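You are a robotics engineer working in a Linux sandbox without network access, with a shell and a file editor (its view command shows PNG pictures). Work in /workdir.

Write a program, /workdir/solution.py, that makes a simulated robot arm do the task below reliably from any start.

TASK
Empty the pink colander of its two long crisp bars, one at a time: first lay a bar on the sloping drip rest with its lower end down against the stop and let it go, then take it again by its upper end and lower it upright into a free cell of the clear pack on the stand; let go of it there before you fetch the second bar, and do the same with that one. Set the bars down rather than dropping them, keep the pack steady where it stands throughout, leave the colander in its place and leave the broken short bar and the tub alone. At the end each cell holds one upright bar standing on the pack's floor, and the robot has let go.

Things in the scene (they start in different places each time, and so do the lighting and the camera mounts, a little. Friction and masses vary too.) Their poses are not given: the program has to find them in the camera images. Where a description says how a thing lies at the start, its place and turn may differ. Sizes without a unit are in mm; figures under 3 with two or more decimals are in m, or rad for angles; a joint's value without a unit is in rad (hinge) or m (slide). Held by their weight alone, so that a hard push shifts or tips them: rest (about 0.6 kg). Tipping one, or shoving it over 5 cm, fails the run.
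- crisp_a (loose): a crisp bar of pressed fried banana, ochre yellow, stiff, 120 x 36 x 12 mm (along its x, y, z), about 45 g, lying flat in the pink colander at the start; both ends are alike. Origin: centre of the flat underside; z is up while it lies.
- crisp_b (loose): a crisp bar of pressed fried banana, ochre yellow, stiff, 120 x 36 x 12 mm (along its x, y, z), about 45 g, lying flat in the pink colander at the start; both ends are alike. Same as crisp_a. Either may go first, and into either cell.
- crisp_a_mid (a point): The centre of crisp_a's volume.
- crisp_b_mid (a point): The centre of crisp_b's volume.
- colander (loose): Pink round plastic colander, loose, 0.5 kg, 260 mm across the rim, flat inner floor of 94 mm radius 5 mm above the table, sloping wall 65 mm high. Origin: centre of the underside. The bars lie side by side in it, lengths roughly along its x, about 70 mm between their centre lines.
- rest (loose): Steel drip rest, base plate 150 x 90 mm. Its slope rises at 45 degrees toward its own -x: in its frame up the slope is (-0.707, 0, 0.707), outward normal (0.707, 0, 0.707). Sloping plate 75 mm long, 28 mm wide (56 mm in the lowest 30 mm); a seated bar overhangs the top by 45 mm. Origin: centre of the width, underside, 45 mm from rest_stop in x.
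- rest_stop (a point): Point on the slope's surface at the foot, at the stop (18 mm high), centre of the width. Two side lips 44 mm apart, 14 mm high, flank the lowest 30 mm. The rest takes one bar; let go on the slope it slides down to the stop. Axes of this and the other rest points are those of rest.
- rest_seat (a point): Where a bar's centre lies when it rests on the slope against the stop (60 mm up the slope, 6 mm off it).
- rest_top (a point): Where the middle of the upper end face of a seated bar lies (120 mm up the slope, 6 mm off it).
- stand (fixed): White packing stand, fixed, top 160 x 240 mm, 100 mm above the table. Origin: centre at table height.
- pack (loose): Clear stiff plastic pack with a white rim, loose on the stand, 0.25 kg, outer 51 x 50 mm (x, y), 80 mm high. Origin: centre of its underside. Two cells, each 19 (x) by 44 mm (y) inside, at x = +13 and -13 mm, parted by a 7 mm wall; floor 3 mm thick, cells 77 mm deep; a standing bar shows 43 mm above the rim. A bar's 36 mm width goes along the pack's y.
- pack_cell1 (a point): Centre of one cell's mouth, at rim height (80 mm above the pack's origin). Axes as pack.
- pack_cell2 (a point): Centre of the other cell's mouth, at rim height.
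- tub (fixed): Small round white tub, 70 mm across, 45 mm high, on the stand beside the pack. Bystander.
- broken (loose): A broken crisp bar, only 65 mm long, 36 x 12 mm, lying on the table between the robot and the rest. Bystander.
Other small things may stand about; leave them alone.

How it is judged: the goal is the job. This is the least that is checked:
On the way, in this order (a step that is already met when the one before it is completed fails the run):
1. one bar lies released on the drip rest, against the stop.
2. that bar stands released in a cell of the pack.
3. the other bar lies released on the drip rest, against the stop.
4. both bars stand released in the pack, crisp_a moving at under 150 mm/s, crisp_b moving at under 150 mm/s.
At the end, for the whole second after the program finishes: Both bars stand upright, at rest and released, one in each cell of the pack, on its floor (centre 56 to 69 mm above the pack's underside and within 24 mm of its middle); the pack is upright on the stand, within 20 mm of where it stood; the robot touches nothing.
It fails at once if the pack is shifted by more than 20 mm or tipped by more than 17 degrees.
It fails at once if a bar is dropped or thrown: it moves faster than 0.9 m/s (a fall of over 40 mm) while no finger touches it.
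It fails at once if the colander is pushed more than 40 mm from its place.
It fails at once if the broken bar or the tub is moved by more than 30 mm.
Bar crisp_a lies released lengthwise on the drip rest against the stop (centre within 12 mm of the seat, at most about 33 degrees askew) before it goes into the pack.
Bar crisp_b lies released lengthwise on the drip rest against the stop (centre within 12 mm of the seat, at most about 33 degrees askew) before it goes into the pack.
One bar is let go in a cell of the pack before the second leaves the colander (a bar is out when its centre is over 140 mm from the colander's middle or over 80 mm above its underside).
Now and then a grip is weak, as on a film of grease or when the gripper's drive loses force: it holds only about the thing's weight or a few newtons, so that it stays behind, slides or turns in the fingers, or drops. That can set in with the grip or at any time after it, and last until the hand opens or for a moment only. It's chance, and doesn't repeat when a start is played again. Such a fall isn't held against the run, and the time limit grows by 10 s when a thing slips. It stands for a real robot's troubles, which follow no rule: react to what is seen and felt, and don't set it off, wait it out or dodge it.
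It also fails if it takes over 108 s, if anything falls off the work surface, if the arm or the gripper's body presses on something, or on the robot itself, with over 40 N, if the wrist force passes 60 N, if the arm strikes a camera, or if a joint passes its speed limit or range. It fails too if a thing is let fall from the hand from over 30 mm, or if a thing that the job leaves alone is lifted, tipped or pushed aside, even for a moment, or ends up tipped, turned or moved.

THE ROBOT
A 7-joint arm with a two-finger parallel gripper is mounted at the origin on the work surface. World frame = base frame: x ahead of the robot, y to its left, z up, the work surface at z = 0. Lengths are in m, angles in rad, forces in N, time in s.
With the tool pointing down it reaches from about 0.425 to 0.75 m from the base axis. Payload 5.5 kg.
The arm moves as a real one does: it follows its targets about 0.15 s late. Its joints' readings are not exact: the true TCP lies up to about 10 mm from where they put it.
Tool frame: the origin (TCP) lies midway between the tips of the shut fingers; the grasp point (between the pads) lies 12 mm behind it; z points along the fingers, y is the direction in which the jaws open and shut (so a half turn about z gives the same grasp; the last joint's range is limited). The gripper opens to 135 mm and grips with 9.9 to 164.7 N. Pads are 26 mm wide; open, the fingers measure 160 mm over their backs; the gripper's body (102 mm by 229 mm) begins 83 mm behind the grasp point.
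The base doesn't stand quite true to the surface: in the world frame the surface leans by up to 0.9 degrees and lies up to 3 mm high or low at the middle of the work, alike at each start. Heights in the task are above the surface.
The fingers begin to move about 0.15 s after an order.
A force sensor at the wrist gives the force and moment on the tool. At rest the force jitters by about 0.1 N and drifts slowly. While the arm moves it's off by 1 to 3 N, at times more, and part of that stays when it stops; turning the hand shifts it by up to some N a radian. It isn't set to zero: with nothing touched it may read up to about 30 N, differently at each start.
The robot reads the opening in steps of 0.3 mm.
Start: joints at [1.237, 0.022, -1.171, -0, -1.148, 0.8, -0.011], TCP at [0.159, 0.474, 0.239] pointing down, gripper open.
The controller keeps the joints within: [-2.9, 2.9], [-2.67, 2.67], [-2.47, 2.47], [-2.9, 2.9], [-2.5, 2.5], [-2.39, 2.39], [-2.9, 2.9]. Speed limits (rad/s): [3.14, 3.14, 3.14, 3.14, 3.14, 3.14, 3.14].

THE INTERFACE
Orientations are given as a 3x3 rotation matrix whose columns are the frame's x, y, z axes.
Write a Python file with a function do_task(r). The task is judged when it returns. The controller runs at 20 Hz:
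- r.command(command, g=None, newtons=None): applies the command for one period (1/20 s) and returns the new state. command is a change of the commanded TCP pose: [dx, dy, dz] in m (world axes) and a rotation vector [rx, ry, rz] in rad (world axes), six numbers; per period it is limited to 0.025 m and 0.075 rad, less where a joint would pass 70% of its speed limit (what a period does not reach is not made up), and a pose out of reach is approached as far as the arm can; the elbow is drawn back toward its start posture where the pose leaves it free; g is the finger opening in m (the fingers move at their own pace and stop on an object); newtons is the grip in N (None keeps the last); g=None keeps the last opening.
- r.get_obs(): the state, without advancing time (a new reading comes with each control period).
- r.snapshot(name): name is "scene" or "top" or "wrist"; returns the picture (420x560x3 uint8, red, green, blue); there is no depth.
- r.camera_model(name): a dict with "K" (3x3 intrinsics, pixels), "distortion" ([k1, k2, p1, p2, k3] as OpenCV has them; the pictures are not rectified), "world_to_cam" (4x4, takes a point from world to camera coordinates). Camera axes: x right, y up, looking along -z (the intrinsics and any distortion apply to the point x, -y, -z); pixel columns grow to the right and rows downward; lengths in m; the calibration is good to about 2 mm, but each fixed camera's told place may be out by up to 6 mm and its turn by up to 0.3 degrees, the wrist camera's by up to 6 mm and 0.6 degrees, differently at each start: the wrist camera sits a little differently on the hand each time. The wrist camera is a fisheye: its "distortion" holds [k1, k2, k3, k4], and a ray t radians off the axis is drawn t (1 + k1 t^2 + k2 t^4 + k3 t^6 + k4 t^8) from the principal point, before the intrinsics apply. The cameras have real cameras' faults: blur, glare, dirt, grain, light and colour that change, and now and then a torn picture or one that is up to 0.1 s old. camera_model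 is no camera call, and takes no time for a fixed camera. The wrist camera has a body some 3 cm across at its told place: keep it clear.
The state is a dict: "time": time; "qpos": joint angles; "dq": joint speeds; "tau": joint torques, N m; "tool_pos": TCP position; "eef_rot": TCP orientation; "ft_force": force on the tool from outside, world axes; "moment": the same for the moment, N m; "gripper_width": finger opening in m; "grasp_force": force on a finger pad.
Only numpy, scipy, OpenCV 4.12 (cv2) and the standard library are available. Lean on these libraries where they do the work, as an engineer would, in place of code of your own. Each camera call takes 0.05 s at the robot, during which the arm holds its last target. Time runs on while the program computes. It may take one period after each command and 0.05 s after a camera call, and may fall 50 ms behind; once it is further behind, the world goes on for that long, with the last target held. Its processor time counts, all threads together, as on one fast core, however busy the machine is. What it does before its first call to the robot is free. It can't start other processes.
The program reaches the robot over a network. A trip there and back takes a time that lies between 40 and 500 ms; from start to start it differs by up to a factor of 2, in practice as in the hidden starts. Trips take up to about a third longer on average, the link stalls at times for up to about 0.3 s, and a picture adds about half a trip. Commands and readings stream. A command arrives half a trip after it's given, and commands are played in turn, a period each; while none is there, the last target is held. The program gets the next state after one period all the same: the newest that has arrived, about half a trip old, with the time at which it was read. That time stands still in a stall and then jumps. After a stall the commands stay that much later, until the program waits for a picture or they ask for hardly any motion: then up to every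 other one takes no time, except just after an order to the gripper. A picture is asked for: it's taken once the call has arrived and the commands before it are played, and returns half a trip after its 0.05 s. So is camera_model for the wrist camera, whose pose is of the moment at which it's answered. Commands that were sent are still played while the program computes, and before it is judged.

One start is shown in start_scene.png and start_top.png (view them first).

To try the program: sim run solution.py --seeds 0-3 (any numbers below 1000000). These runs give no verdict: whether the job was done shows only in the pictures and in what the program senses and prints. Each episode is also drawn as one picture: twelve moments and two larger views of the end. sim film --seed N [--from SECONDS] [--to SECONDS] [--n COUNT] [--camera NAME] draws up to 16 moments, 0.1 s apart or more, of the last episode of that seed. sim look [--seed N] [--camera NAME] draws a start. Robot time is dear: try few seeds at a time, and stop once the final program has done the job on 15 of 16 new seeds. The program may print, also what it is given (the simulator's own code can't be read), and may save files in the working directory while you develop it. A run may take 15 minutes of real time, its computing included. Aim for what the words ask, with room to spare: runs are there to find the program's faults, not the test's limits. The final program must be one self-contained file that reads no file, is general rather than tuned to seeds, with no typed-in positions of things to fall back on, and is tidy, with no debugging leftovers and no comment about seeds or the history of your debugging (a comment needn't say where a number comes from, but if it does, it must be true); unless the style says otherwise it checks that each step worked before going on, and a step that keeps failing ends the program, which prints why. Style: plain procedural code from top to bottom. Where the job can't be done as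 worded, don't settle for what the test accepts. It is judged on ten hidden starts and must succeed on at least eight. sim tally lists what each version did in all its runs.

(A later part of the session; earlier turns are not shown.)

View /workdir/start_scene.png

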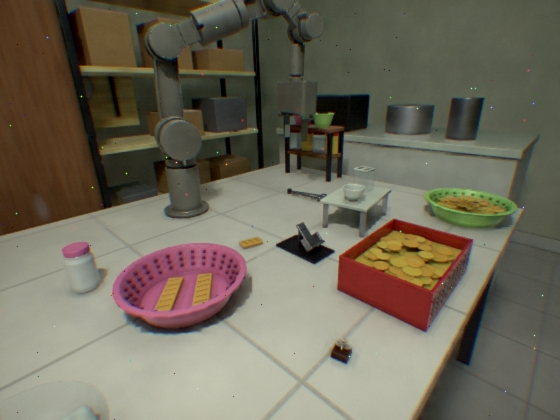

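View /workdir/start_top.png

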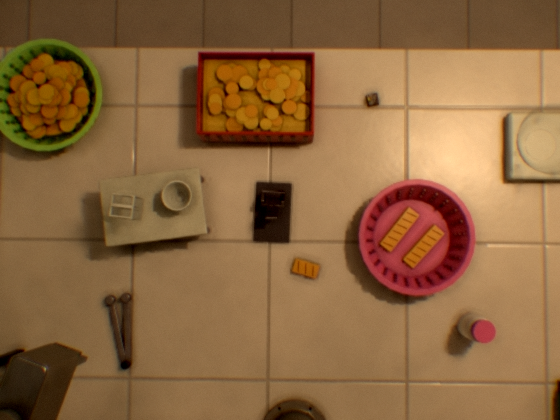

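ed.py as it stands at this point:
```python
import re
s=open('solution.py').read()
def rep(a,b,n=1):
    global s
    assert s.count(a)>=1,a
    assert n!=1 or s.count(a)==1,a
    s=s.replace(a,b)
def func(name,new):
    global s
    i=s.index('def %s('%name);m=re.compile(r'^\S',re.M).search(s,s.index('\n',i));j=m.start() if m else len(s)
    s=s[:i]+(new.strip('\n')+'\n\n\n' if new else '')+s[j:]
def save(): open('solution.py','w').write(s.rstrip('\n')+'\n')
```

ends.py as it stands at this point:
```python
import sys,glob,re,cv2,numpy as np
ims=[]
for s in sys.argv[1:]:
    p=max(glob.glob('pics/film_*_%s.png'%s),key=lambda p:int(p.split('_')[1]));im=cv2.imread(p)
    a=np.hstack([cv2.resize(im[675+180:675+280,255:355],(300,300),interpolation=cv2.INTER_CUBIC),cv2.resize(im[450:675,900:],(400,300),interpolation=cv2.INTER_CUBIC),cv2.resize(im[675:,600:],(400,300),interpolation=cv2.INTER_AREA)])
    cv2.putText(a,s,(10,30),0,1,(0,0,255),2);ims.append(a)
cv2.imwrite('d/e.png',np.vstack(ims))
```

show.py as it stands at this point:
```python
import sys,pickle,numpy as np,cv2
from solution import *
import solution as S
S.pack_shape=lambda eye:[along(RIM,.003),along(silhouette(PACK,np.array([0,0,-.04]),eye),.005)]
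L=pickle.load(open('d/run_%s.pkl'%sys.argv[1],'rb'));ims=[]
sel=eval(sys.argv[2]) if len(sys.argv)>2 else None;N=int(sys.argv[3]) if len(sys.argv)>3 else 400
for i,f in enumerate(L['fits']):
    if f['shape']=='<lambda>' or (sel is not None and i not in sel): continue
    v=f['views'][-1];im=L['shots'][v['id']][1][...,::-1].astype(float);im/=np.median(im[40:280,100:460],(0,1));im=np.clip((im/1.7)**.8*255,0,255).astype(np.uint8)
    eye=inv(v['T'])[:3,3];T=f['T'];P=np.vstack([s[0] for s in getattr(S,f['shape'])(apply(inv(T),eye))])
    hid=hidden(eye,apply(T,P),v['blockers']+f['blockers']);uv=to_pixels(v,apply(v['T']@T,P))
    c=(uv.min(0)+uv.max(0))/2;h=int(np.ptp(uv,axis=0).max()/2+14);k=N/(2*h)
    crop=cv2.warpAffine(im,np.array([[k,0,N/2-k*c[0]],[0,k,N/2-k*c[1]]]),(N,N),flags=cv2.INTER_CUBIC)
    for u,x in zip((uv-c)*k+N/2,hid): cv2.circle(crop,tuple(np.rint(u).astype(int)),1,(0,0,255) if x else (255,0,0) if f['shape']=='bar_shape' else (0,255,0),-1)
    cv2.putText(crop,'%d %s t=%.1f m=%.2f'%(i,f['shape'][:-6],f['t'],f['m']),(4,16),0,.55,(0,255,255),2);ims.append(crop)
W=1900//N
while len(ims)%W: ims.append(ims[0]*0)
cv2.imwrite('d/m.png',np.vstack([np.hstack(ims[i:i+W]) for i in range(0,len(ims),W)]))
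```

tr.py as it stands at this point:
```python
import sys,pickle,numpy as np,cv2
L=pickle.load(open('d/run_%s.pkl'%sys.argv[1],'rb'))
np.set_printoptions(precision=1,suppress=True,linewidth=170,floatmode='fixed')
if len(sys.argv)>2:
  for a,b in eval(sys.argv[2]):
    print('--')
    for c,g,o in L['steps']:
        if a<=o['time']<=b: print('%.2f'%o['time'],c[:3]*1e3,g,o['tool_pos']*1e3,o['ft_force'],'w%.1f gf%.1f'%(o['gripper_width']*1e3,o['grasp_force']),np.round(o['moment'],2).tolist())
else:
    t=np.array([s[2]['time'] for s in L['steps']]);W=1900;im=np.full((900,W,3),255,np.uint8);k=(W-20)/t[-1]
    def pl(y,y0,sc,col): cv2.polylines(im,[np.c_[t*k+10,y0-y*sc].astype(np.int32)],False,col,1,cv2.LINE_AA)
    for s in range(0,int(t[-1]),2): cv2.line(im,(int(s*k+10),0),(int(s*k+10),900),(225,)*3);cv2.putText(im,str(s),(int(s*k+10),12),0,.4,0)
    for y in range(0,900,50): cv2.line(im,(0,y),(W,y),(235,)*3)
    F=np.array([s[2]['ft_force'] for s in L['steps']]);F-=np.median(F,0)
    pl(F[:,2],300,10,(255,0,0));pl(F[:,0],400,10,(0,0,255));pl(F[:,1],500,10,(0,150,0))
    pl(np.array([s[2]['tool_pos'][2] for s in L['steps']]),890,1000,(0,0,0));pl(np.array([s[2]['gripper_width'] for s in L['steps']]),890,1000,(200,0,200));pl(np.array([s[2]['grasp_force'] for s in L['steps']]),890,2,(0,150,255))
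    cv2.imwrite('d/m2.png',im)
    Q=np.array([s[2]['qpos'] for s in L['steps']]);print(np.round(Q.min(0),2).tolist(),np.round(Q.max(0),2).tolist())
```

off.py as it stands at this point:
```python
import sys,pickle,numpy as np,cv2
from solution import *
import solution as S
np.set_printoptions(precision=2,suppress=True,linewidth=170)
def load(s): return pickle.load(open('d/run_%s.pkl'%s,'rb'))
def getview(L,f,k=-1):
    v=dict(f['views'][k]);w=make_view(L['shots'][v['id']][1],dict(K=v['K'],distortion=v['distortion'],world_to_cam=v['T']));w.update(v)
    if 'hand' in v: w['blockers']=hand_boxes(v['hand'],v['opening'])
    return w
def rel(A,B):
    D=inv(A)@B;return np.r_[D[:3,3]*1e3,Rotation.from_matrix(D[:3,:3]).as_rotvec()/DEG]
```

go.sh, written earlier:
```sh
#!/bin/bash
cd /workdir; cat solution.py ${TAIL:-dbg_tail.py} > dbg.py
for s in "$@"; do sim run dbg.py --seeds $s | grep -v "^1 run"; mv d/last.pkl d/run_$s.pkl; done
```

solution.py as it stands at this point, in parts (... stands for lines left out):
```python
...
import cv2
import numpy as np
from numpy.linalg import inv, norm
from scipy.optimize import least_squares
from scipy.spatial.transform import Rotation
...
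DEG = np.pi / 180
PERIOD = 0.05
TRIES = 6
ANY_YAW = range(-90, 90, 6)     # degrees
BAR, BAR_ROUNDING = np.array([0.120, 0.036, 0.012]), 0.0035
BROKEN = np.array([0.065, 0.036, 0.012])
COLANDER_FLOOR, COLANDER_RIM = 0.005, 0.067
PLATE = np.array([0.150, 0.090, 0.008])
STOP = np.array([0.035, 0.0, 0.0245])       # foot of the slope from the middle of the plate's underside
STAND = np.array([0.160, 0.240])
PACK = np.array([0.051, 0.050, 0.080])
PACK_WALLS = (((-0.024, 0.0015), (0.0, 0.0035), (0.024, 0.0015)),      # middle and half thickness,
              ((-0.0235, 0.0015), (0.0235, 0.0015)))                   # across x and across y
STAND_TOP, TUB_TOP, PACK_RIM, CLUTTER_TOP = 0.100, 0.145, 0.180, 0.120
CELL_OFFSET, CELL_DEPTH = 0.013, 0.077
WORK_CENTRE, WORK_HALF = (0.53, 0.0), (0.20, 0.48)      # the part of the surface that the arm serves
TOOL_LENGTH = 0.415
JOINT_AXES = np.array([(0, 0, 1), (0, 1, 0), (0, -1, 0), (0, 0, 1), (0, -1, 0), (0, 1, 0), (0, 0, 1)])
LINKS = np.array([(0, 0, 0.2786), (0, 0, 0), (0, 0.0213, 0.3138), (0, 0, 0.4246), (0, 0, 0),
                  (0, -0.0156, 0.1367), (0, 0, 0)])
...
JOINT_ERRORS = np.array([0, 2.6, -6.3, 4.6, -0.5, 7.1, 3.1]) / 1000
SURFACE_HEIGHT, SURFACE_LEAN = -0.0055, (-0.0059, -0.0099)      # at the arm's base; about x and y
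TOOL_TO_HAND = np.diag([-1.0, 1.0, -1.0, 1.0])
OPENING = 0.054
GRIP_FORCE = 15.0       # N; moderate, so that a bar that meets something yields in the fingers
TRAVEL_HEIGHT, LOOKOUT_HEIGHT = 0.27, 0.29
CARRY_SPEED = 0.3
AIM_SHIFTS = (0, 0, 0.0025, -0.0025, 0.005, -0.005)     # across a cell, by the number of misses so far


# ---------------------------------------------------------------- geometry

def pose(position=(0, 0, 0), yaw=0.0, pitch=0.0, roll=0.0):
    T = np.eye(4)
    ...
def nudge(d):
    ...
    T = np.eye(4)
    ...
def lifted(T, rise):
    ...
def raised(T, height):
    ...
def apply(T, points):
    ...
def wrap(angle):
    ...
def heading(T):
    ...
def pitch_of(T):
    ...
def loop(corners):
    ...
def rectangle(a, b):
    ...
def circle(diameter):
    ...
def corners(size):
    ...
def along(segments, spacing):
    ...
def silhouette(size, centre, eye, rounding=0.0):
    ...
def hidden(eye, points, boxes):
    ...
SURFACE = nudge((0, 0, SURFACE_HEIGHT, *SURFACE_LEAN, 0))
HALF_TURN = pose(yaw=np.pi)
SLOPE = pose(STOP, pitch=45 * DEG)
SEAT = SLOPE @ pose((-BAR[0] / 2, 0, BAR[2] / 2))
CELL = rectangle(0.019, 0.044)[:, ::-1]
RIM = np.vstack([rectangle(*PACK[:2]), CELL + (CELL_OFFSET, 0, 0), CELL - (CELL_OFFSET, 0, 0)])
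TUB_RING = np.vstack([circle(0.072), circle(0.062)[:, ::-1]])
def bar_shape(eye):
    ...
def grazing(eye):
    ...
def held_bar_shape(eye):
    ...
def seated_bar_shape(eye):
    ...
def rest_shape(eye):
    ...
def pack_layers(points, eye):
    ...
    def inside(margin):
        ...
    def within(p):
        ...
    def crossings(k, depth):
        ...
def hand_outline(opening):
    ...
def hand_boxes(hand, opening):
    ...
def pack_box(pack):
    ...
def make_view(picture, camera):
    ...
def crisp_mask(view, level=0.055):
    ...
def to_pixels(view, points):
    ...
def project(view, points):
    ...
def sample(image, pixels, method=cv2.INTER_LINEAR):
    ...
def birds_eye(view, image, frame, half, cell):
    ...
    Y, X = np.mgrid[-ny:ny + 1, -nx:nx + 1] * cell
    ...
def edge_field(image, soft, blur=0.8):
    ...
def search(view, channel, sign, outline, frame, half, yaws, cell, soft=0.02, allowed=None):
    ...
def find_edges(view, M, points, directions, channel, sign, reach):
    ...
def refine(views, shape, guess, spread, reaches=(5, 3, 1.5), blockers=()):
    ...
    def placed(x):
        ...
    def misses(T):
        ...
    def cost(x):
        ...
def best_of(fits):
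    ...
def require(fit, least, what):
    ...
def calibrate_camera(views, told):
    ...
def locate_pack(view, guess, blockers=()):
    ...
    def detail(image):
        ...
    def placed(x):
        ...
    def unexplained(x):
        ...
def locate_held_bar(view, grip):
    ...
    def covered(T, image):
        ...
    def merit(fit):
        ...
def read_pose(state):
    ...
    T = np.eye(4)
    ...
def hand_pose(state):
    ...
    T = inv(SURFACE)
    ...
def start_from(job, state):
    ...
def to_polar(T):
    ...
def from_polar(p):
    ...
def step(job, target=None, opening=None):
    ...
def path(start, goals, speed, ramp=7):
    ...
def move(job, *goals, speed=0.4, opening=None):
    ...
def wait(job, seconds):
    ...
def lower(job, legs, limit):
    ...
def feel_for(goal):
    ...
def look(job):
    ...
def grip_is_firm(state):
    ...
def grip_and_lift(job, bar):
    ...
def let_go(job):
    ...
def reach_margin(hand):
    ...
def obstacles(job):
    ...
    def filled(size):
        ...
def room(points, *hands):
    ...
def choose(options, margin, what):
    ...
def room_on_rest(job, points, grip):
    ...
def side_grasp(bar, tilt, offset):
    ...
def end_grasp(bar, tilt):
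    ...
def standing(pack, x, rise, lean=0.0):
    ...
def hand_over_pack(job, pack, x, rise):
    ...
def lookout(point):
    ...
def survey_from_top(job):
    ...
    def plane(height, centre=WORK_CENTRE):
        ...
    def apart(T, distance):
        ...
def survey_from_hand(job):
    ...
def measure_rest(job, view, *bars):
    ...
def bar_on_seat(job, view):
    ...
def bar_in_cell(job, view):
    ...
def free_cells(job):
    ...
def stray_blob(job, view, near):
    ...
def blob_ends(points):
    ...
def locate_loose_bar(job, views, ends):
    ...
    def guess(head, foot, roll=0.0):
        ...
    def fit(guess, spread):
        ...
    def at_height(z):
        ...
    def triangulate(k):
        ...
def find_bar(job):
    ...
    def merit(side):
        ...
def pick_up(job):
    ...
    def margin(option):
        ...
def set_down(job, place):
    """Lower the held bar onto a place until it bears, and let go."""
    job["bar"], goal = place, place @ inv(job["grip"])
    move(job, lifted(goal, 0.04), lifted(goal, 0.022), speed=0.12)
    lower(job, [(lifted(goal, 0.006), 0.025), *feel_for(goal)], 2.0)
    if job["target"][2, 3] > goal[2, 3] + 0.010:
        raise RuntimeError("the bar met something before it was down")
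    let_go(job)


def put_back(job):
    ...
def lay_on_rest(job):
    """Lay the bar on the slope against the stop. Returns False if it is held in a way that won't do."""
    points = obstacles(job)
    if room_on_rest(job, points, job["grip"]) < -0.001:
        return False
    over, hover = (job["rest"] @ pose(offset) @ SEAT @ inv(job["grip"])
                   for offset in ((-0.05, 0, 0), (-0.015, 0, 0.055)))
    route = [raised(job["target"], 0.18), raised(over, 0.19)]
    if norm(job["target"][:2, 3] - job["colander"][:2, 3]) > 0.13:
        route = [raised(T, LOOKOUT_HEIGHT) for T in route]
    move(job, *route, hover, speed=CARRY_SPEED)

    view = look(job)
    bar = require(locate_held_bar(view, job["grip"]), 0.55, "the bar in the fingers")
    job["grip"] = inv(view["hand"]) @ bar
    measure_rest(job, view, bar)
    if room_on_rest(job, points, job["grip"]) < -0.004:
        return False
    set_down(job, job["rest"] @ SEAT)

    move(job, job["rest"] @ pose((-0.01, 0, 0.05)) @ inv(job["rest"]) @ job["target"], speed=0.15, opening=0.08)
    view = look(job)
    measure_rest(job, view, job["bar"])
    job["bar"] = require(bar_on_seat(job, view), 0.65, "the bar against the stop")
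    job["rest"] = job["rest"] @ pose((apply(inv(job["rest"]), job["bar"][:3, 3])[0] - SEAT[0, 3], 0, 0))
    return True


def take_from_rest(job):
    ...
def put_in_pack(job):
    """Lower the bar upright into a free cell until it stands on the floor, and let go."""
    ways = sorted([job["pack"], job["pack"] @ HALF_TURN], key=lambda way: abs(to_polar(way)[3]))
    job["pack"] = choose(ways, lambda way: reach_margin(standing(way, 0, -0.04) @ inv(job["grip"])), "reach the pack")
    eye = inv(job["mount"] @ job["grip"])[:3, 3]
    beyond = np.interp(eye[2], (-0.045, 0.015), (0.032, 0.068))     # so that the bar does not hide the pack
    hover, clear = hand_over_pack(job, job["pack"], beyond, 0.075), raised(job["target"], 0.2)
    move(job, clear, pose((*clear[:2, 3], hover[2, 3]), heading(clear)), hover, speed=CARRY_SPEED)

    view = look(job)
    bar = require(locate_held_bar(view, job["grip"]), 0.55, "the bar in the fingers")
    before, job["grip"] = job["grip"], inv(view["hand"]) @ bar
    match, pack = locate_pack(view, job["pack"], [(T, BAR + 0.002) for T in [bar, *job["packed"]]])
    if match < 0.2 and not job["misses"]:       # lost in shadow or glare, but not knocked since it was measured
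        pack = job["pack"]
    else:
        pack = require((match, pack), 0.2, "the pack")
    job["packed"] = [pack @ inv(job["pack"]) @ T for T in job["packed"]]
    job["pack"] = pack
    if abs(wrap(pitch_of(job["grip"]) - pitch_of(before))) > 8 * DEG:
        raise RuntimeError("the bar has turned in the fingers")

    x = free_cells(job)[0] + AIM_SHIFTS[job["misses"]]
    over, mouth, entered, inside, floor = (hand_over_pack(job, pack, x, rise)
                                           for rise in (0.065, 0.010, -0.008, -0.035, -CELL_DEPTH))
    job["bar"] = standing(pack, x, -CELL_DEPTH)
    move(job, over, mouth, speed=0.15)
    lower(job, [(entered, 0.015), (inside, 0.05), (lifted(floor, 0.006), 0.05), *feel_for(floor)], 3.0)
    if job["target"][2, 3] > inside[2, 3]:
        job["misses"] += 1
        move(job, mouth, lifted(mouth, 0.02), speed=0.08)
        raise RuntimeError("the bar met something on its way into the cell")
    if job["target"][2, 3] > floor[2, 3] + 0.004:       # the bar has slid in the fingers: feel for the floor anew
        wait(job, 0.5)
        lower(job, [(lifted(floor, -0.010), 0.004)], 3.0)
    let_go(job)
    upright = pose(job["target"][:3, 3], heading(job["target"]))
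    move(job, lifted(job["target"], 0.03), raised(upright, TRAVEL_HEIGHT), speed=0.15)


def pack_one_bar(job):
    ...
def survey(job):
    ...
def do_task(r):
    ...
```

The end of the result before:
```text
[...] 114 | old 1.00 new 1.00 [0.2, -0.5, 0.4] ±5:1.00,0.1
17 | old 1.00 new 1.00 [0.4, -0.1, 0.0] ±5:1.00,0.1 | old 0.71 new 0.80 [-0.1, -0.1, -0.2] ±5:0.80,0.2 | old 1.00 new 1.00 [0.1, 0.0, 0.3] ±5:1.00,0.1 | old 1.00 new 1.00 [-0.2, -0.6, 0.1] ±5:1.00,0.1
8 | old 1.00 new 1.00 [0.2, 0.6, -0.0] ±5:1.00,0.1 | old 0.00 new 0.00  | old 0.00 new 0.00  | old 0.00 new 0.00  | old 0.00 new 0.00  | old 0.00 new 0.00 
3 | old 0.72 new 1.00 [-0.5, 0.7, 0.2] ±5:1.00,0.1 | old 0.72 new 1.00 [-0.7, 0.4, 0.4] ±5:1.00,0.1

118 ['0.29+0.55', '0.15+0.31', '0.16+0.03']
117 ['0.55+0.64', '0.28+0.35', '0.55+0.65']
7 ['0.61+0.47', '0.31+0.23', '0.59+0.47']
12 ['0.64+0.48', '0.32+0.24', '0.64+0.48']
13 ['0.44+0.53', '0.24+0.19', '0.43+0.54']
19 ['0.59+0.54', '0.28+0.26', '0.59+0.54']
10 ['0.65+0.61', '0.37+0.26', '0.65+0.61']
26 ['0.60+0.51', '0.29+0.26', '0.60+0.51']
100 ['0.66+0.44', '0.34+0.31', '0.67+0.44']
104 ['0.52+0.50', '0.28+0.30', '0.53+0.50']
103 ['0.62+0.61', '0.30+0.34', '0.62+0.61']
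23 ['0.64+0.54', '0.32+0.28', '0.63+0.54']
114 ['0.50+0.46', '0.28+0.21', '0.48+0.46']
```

```bash
cd /workdir && cat > e.py <<'X'
from ed import *
rep('''        raise RuntimeError("the bar met something before it was down")
    let_go(job)
''','''        job["misses"] += 1
        raise RuntimeError("the bar met something before it was down")
    job["misses"] = 0
    let_go(job)
''')
rep('''    set_down(job, job["rest"] @ SEAT)
''','''    set_down(job, job["rest"] @ pose((0, AIM_SHIFTS[job["misses"]], 0)) @ SEAT)
''')
rep('# across a cell, by the number of misses so far','# across the rest or a cell, by the misses so far')
save()
X
python3 e.py; cp solution.py sol_v8.py; sim run solution.py --seeds 117 | grep -v drawn; sim run solution.py --seeds 120-123 | grep -v drawn; python3 ends.py 117 120 121 122 123
```

View /workdir/d/e.png

```text
seed 117: ran (67.54 s, 2.24 s of it while the program computed)
  peaks (forces smoothed over 0.04 s; joint_speed as a share of its limit): {'wrist_N': 19.01, 'joint_speed': 0.6}
  printed:
    both bars stand in the pack
1 run
seed 120: ran (69.4 s, 2.26 s of it while the program computed)
  peaks (forces smoothed over 0.04 s; joint_speed as a share of its limit): {'wrist_N': 17.58, 'joint_speed': 0.48}
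  printed:
    both bars stand in the pack
seed 121: ran (72.66 s, 2.39 s of it while the program computed)
  peaks (forces smoothed over 0.04 s; joint_speed as a share of its limit): {'wrist_N': 21.37, 'joint_speed': 0.5}
  printed:
    both bars stand in the pack
seed 122: ran (71.51 s, 2.4 s of it while the program computed)
  peaks (forces smoothed over 0.04 s; joint_speed as a share of its limit): {'wrist_N': 10.16, 'joint_speed': 0.5}
  printed:
    both bars stand in the pack
seed 123: ran (66.64 s, 2.27 s of it while the program computed)
  peaks (forces smoothed over 0.04 s; joint_speed as a share of its limit): {'wrist_N': 14.81, 'joint_speed': 0.51}
  printed:
    both bars stand in the pack
4 run
```

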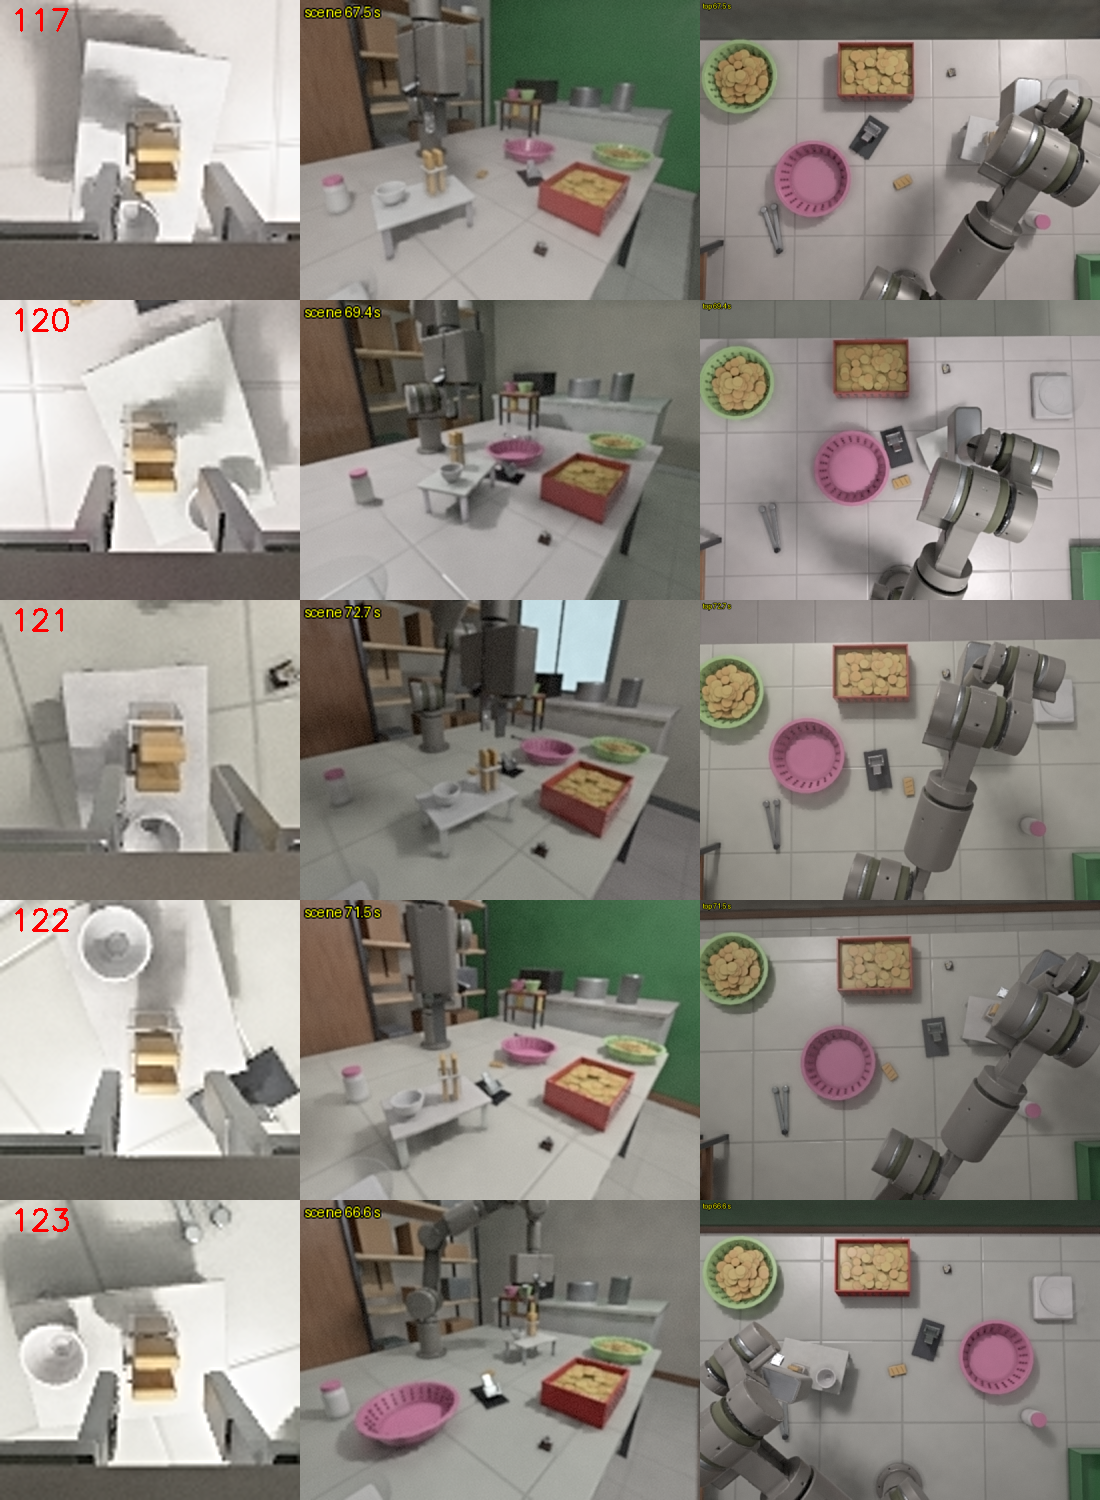

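```bash
cd /workdir && sim run solution.py --seeds 124-127 | grep -v drawn; python3 ends.py 124 125 126 127
```

View /workdir/d/e.png

```text
seed 124: ran (69.13 s, 2.37 s of it while the program computed)
  peaks (forces smoothed over 0.04 s; joint_speed as a share of its limit): {'wrist_N': 10.01, 'joint_speed': 0.51}
  printed:
    both bars stand in the pack
seed 125: ran (83.52 s, 2.61 s of it while the program computed)
  peaks (forces smoothed over 0.04 s; joint_speed as a share of its limit): {'wrist_N': 24.35, 'joint_speed': 0.46}
  printed:
    bar 2, held by its end: the bar met something on its way into the cell
    both bars stand in the pack
seed 126: ran (74.89 s, 2.66 s of it while the program computed)
  peaks (forces smoothed over 0.04 s; joint_speed as a share of its limit): {'wrist_N': 22.91, 'joint_speed': 0.53}
  printed:
    bar 2, held by its end: the bar met something on its way into the cell
    both bars stand in the pack
seed 127: ran (67.65 s, 2.45 s of it while the program computed)
  peaks (forces smoothed over 0.04 s; joint_speed as a share of its limit): {'wrist_N': 10.33, 'joint_speed': 0.53}
  printed:
    both bars stand in the pack
4 run
```

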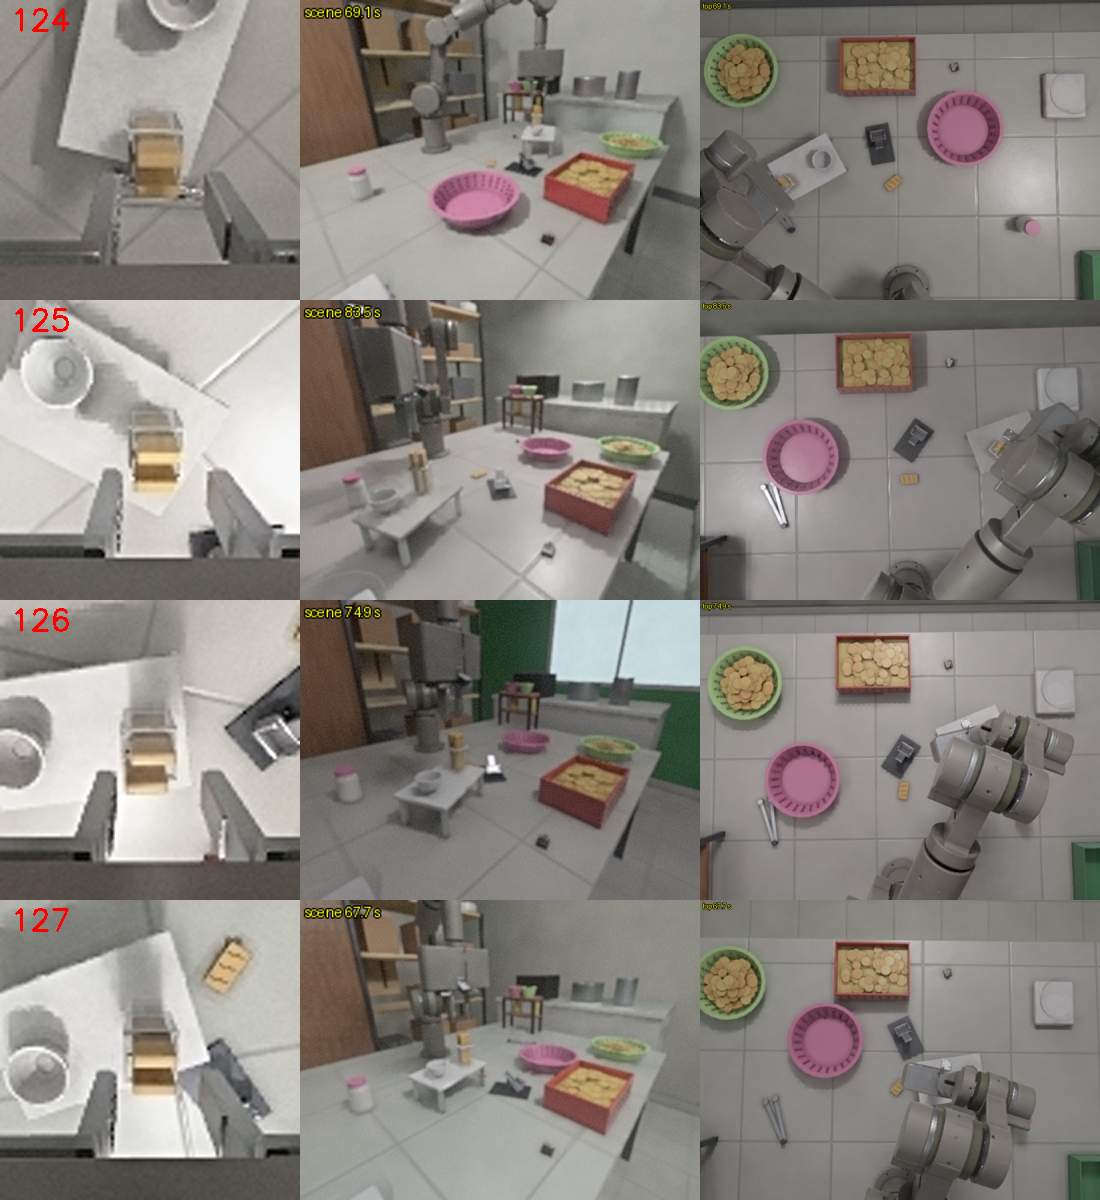

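```bash
cd /workdir && sim tally | tail -4; ./go.sh 126; python3 show.py 126 "[i for i,f in enumerate(L['fits']) if f['t']>25 and (f['by'] in('pack','bar_in_cell') or f['by']=='locate_held_bar' and f['spread'][0]==1)]" 380
```

View /workdir/d/m.png

```text
version 23, solution.py: 5 runs, on seeds 114,116-119; peak wrist force 12 N, highest fall 0 mm, largest shift of a thing to be left alone 0 mm
version 24, dbg.py: 1 runs, on seeds 117; peak wrist force 8 N, highest fall 0 mm, largest shift of a thing to be left alone 0 mm
version 25, dbg.py: 1 runs, on seeds 118; peak wrist force 2 N, highest fall 0 mm, largest shift of a thing to be left alone 0 mm
version 26, solution.py as it stands: 9 runs, on seeds 117,120-127; peak wrist force 24 N, highest fall 0 mm, largest shift of a thing to be left alone 1 mm
seed 126: ran (74.56 s, 2.78 s of it while the program computed)
  peaks (forces smoothed over 0.04 s; joint_speed as a share of its limit): {'wrist_N': 22.37, 'joint_speed': 0.51}
  printed:
      0.6 survey_from_top colander 0.88 rest 0.88 tub 0.52 two bars 0.91 two bars 0.88
      9.8 survey_from_hand fingers 0.95 pack 1.14 rest 0.97 rest [478.    3.9] -32 pack [ 516.1 -194.4]
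     15.8 pick_up [room 12 tilt 22 off 0] bar 0.89
     23.0 lay_on_rest d[ 0.6  0.2  0.5 -0.  -0.1  0.4] held 0.96 <touch +0.3> seat[ 0.2 -1.  -0.   0.6] rest[479.1   2.8] bar agai 1.00
     27.5 take_from_rest [room 28 tilt 38]
     33.3 put_in_pack d[ 0.  -0.2  0.8 -0.1 -0.  -0.7] held 0.87 pack 0.55 <touch +75.5> pack [ 516.5 -196.8]
     33.3 bar 1, held by its end: the bar met something on its way into the cell
     42.6 put_in_pack d[ 0.1 -0.2  0.1 -0.1 -0.1 -0.2] held 0.94 pack 0.61 <touch -1.2> pack [ 516.  -194.8]
     50.0 pick_up bar stan 1.00 [room 12 tilt 22 off 0] bar 0.92
     58.1 lay_on_rest d[ 0.5  0.2  0.  -0.  -0.4  0.3] held 0.95 <touch -0.4> seat[ 0.4 -1.3 -0.   0.6] rest[479.1   2.6] bar agai 1.00
     62.7 take_from_rest [room 28 tilt 38]
     72.5 put_in_pack d[ 0.1 -0.1  0.8 -0.1 -0.3 -0.4] held 0.88 pack 0.40 <touch -1.0> pack [ 516.5 -196.7]
     73.1 both bars stand in the pack
     73.1 bar stan 1.00
seed 126 drawn, picture: /workdir/pics/film_66_126.png
```

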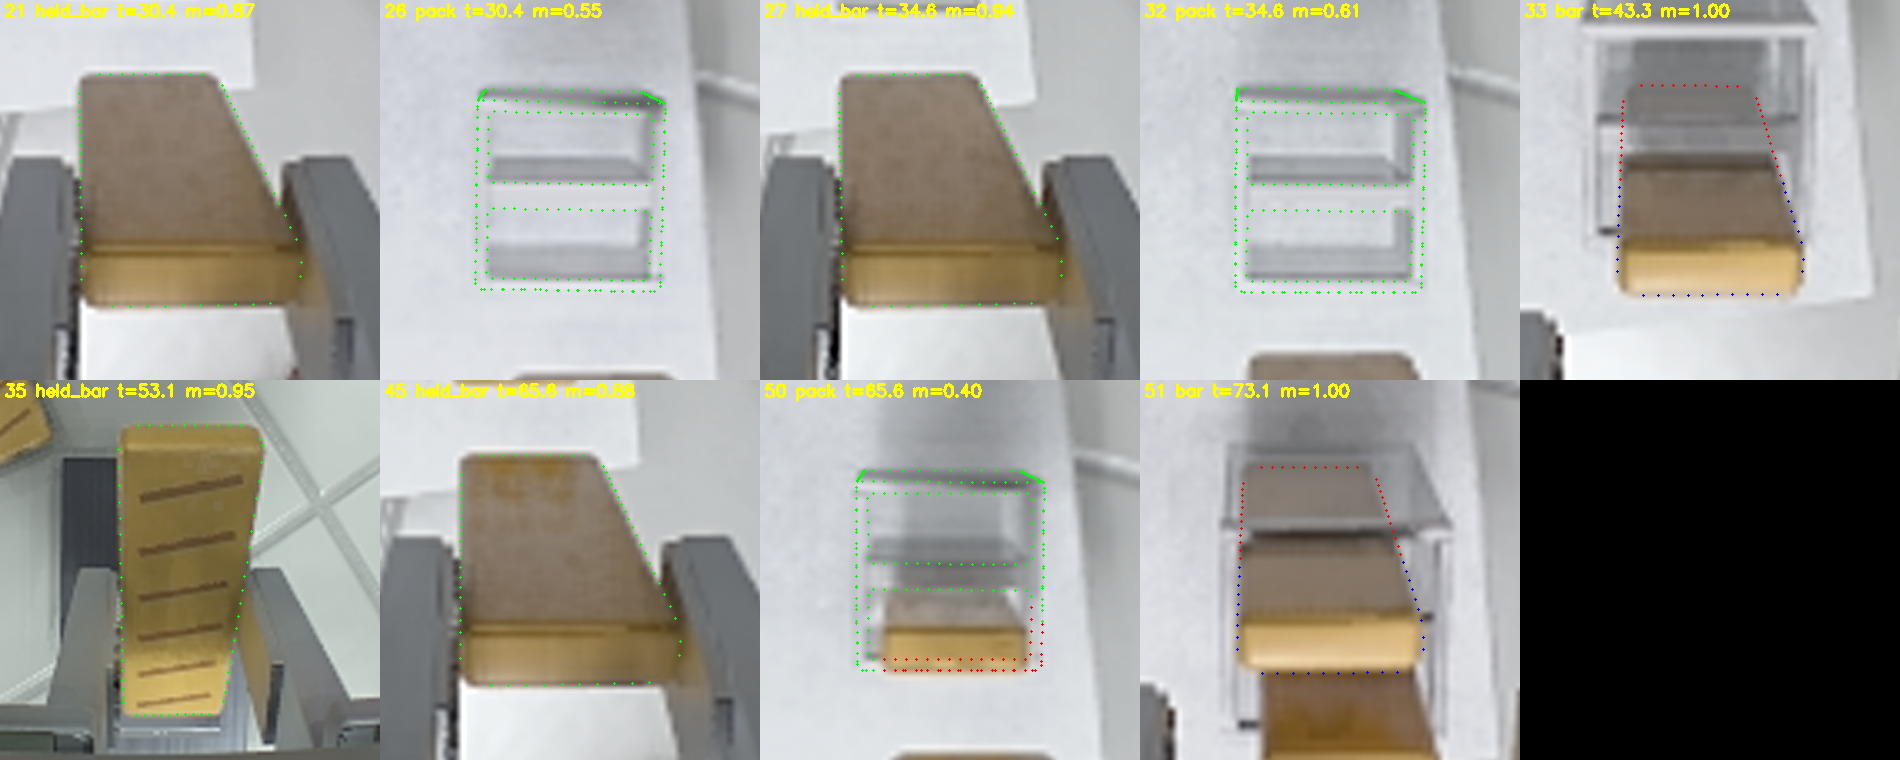

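```bash
cd /workdir && python3 tr.py 126 "[(31.6,32.9)]" | cut -c1-110; cat > t28.py <<'X'
from off import *
rows=[]
for s in (126,7,12,13,19,10,26,100,104,103,1,9,11,5,23,114):
    L=load(s);job=L['job'];seen=set();R=[]
    T=np.array([x[2]['time'] for x in L['steps']]);Q=np.array([x[2]['qpos'] for x in L['steps']])
    for f in L['fits']:
        vv=f['views'][0]
        if vv['id'] in seen or 'hand' not in vv or f['by']=='calibrate_camera' or f['by'] not in('pack','bar_in_cell'): continue
        seen.add(vv['id']);v=getview(L,f,0)
        m,tub=refine([v],lambda eye:[(*along(circle(.072),.004),'light',0),(*along(circle(.062),.004),'light',0)],search(v,'light',1,TUB_RING,job['tub'],(.012,.012),[0],.001)[1],(2,2,.01,.01,.01,.01),(2,1.5))
        if hidden(inv(v['T'])[:3,3],apply(tub,along(circle(.07),.01)[0]),v['blockers']).mean()>.3 or m<.4: continue
        t=L['shots'][vv['id']][2]['time'];k=np.searchsorted(T,t);q=Q[:k]
        # play model: position within a +-w dead band
        w=0.002;p=q[0].copy()
        for x in q: p=np.clip(p,x-w,x+w)
        az=np.arctan2(v['hand'][1,3],v['hand'][0,3]);R.append((t,f['by'],tub[:2,3],az,(q[-1]-p)/w))
    if len(R)<3: continue
    c=np.mean([r[2] for r in R],0)
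    for t,by,p,az,d in R:
        e=(p-c)*1e3;e=np.array([e@(np.cos(az),np.sin(az)),e@(-np.sin(az),np.cos(az))]);rows.append((s,*e,*d))
        if s in(126,26,100,13): print(s,'%5.1f %-11s'%(t,by),e,np.round(d,1))
A=np.array(rows);G=(A[:,:1]==np.unique(A[:,0])).astype(float);X=np.c_[A[:,3:],G]
for k,n in((1,'radial'),(2,'tangential')):
    b=np.linalg.lstsq(X,A[:,k],rcond=None)[0];print(n,'sd %.2f -> %.2f'%(A[:,k].std(),(A[:,k]-X@b).std()),b[:7],len(A))
X
python3 t28.py
```

```text
--
31.62 [-0.0  0.0 -0.2] None [ 527.1 -200.6  300.7] [-10.2 -13.4   6.8] w36.0 gf14.9 [-0.1, -0.07, 0.06]
31.68 [-0.0  0.0 -0.5] None [ 527.0 -200.7  295.6] [-10.2 -13.8   6.9] w36.0 gf14.9 [-0.13, -0.06, 0.06]
31.73 [-0.0  0.0 -0.7] None [ 527.3 -200.5  291.5] [ -9.8 -13.4   6.1] w36.0 gf14.9 [-0.12, -0.07, 0.06]
31.77 [-0.0  0.0 -0.7] None [ 527.6 -200.0  289.0] [-10.1 -13.5   6.4] w36.0 gf14.9 [-0.1, -0.08, 0.06]
31.82 [ 0.0 -0.0 -0.7] None [ 528.0 -199.4  287.1] [-10.3 -13.2   6.5] w36.0 gf14.9 [-0.09, -0.07, 0.06]
31.87 [ 0.0 -0.0 -0.7] None [ 528.2 -199.0  286.0] [-10.1 -13.0   6.6] w36.0 gf14.9 [-0.09, -0.06, 0.06]
31.93 [ 0.0 -0.0 -0.7] None [ 528.4 -198.7  285.3] [-10.1 -13.3   7.1] w36.0 gf14.9 [-0.1, -0.05, 0.06]
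31.98 [ 0.0 -0.0 -0.7] None [ 528.6 -198.5  284.7] [-10.1 -13.4   7.1] w36.0 gf14.9 [-0.1, -0.05, 0.07]
32.02 [ 0.0 -0.0 -0.7] None [ 528.7 -198.4  284.1] [-10.1 -13.4   7.2] w36.0 gf14.9 [-0.11, -0.05, 0.06]
32.07 [ 0.0 -0.0 -0.7] None [ 528.8 -198.3  283.6] [-10.1 -13.4   7.2] w36.0 gf14.9 [-0.11, -0.05, 0.06]
32.11 [ 0.0 -0.0 -0.7] None [ 528.8 -198.2  283.0] [-10.1 -13.1   7.2] w36.0 gf14.9 [-0.11, -0.05, 0.06]
32.17 [ 0.0 -0.0 -0.7] None [ 528.9 -198.0  282.1] [-10.0 -13.4   7.1] w36.0 gf14.9 [-0.11, -0.05, 0.06]
32.22 [ 0.0 -0.0 -0.7] None [ 528.9 -198.0  281.5] [ -9.9 -13.4   6.9] w36.0 gf14.9 [-0.1, -0.04, 0.06]
32.27 [ 0.0 -0.0 -0.7] None [ 529.0 -197.9  280.6] [-10.2 -13.2   6.9] w36.0 gf14.9 [-0.1, -0.05, 0.06]
32.33 [ 0.0 -0.0 -0.7] None [ 529.0 -197.9  279.8] [ -9.9 -13.2   7.1] w36.0 gf14.9 [-0.11, -0.05, 0.07]
32.37 [ 0.0 -0.0 -0.7] None [ 529.0 -197.9  279.2] [-10.1 -13.4   7.2] w36.0 gf14.9 [-0.1, -0.05, 0.07]
32.42 [ 0.0 -0.0 -0.7] None [ 529.1 -197.8  278.3] [-10.0 -13.2   7.1] w36.0 gf14.9 [-0.11, -0.05, 0.06]
32.48 [ 0.0 -0.0 -0.7] None [ 529.1 -197.8  277.6] [-10.1 -13.1   7.3] w36.0 gf14.9 [-0.11, -0.05, 0.06]
32.52 [ 0.0 -0.0 -0.7] None [ 529.2 -197.8  276.9] [-10.1 -13.1  10.3] w36.0 gf14.9 [-0.1, 0.05, 0.05]
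32.57 [-0.7 -1.9  2.0] None [ 529.2 -197.8  276.5] [ -9.6 -13.1   8.0] w36.0 gf14.9 [0.02, -0.05, 0.05]
32.62 [0.0 0.0 0.0] None [ 529.1 -197.7  275.5] [ -9.9 -12.7   7.3] w36.0 gf14.8 [0.03, 0.0, 0.05]
32.67 [0.0 0.1 0.6] None [ 529.2 -197.7  274.6] [-10.4 -12.3   7.2] w36.0 gf14.8 [0.0, -0.02, 0.05]
32.73 [0.0 0.2 1.1] None [ 529.2 -197.7  273.8] [-10.5 -12.3   6.9] w36.0 gf14.8 [0.02, -0.01, 0.05]
32.77 [0.0 0.3 1.7] None [ 529.2 -197.7  273.4] [-10.4 -12.7   6.0] w36.0 gf14.8 [0.03, -0.01, 0.05]
32.83 [0.0 0.3 2.3] None [ 529.2 -197.7  273.4] [-10.4 -12.9   6.5] w36.0 gf14.8 [0.03, -0.01, 0.05]
32.87 [0.0 0.3 2.8] None [ 529.2 -197.7  273.4] [-10.3 -12.8   7.2] w36.0 gf14.8 [0.05, 0.01, 0.05]
126   5.4 pack        [ 0.66 -0.58] [-1.  1.  1. -0.  1.  1.  1.]
126  30.4 pack        [ 0.76 -1.21] [-1.  1.  1. -1.  1.  1. -1.]
126  34.6 pack        [-0.85  1.29] [ 1.  1.  1. -1.  1.  1.  1.]
126  43.3 bar_in_cell [-0.54  0.69] [-1. -1. -1.  1. -1. -1. -1.]
126  65.6 pack        [ 0.8  -1.12] [-1.  1.  1. -1.  1.  1. -1.]
126  73.1 bar_in_cell [-0.8   0.98] [-1. -1. -1.  1. -1. -1. -1.]
13   3.9 pack        [-0.47 -0.72] [-1.  1.  1. -1.  1.  1.  1.]
13   5.6 pack        [-0.89 -0.23] [ 1. -1. -1. -1. -1. -1.  1.]
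13  29.1 pack        [1.19 0.75] [1. 1. 1. 1. 1. 1. 1.]
13  35.6 bar_in_cell [-0.34 -0.04] [ 1. -1. -1. -1. -1. -1.  1.]
13  57.4 pack        [0.97 0.81] [1. 1. 1. 1. 1. 1. 1.]
13  64.1 bar_in_cell [-0.39 -0.61] [ 1. -1. -1. -1. -1. -1.  1.]
26   5.8 pack        [-0.29 -0.29] [-1.   1.   1.   0.   1.   1.   0.4]
26   7.7 pack        [-0.11  0.73] [ 1.  -1.  -1.  -1.  -1.  -1.  -0.8]
26  70.2 pack        [ 0.47 -0.48] [-1.  1.  1.  1.  1.  1.  1.]
radial sd 0.52 -> 0.44 [  0.18 -29.8    0.53   0.12   0.23  29.33   0.09] 81
tangential sd 0.54 -> 0.42 [ 0.34 -1.44  0.02  0.12 -0.19  1.45  0.02] 81
```

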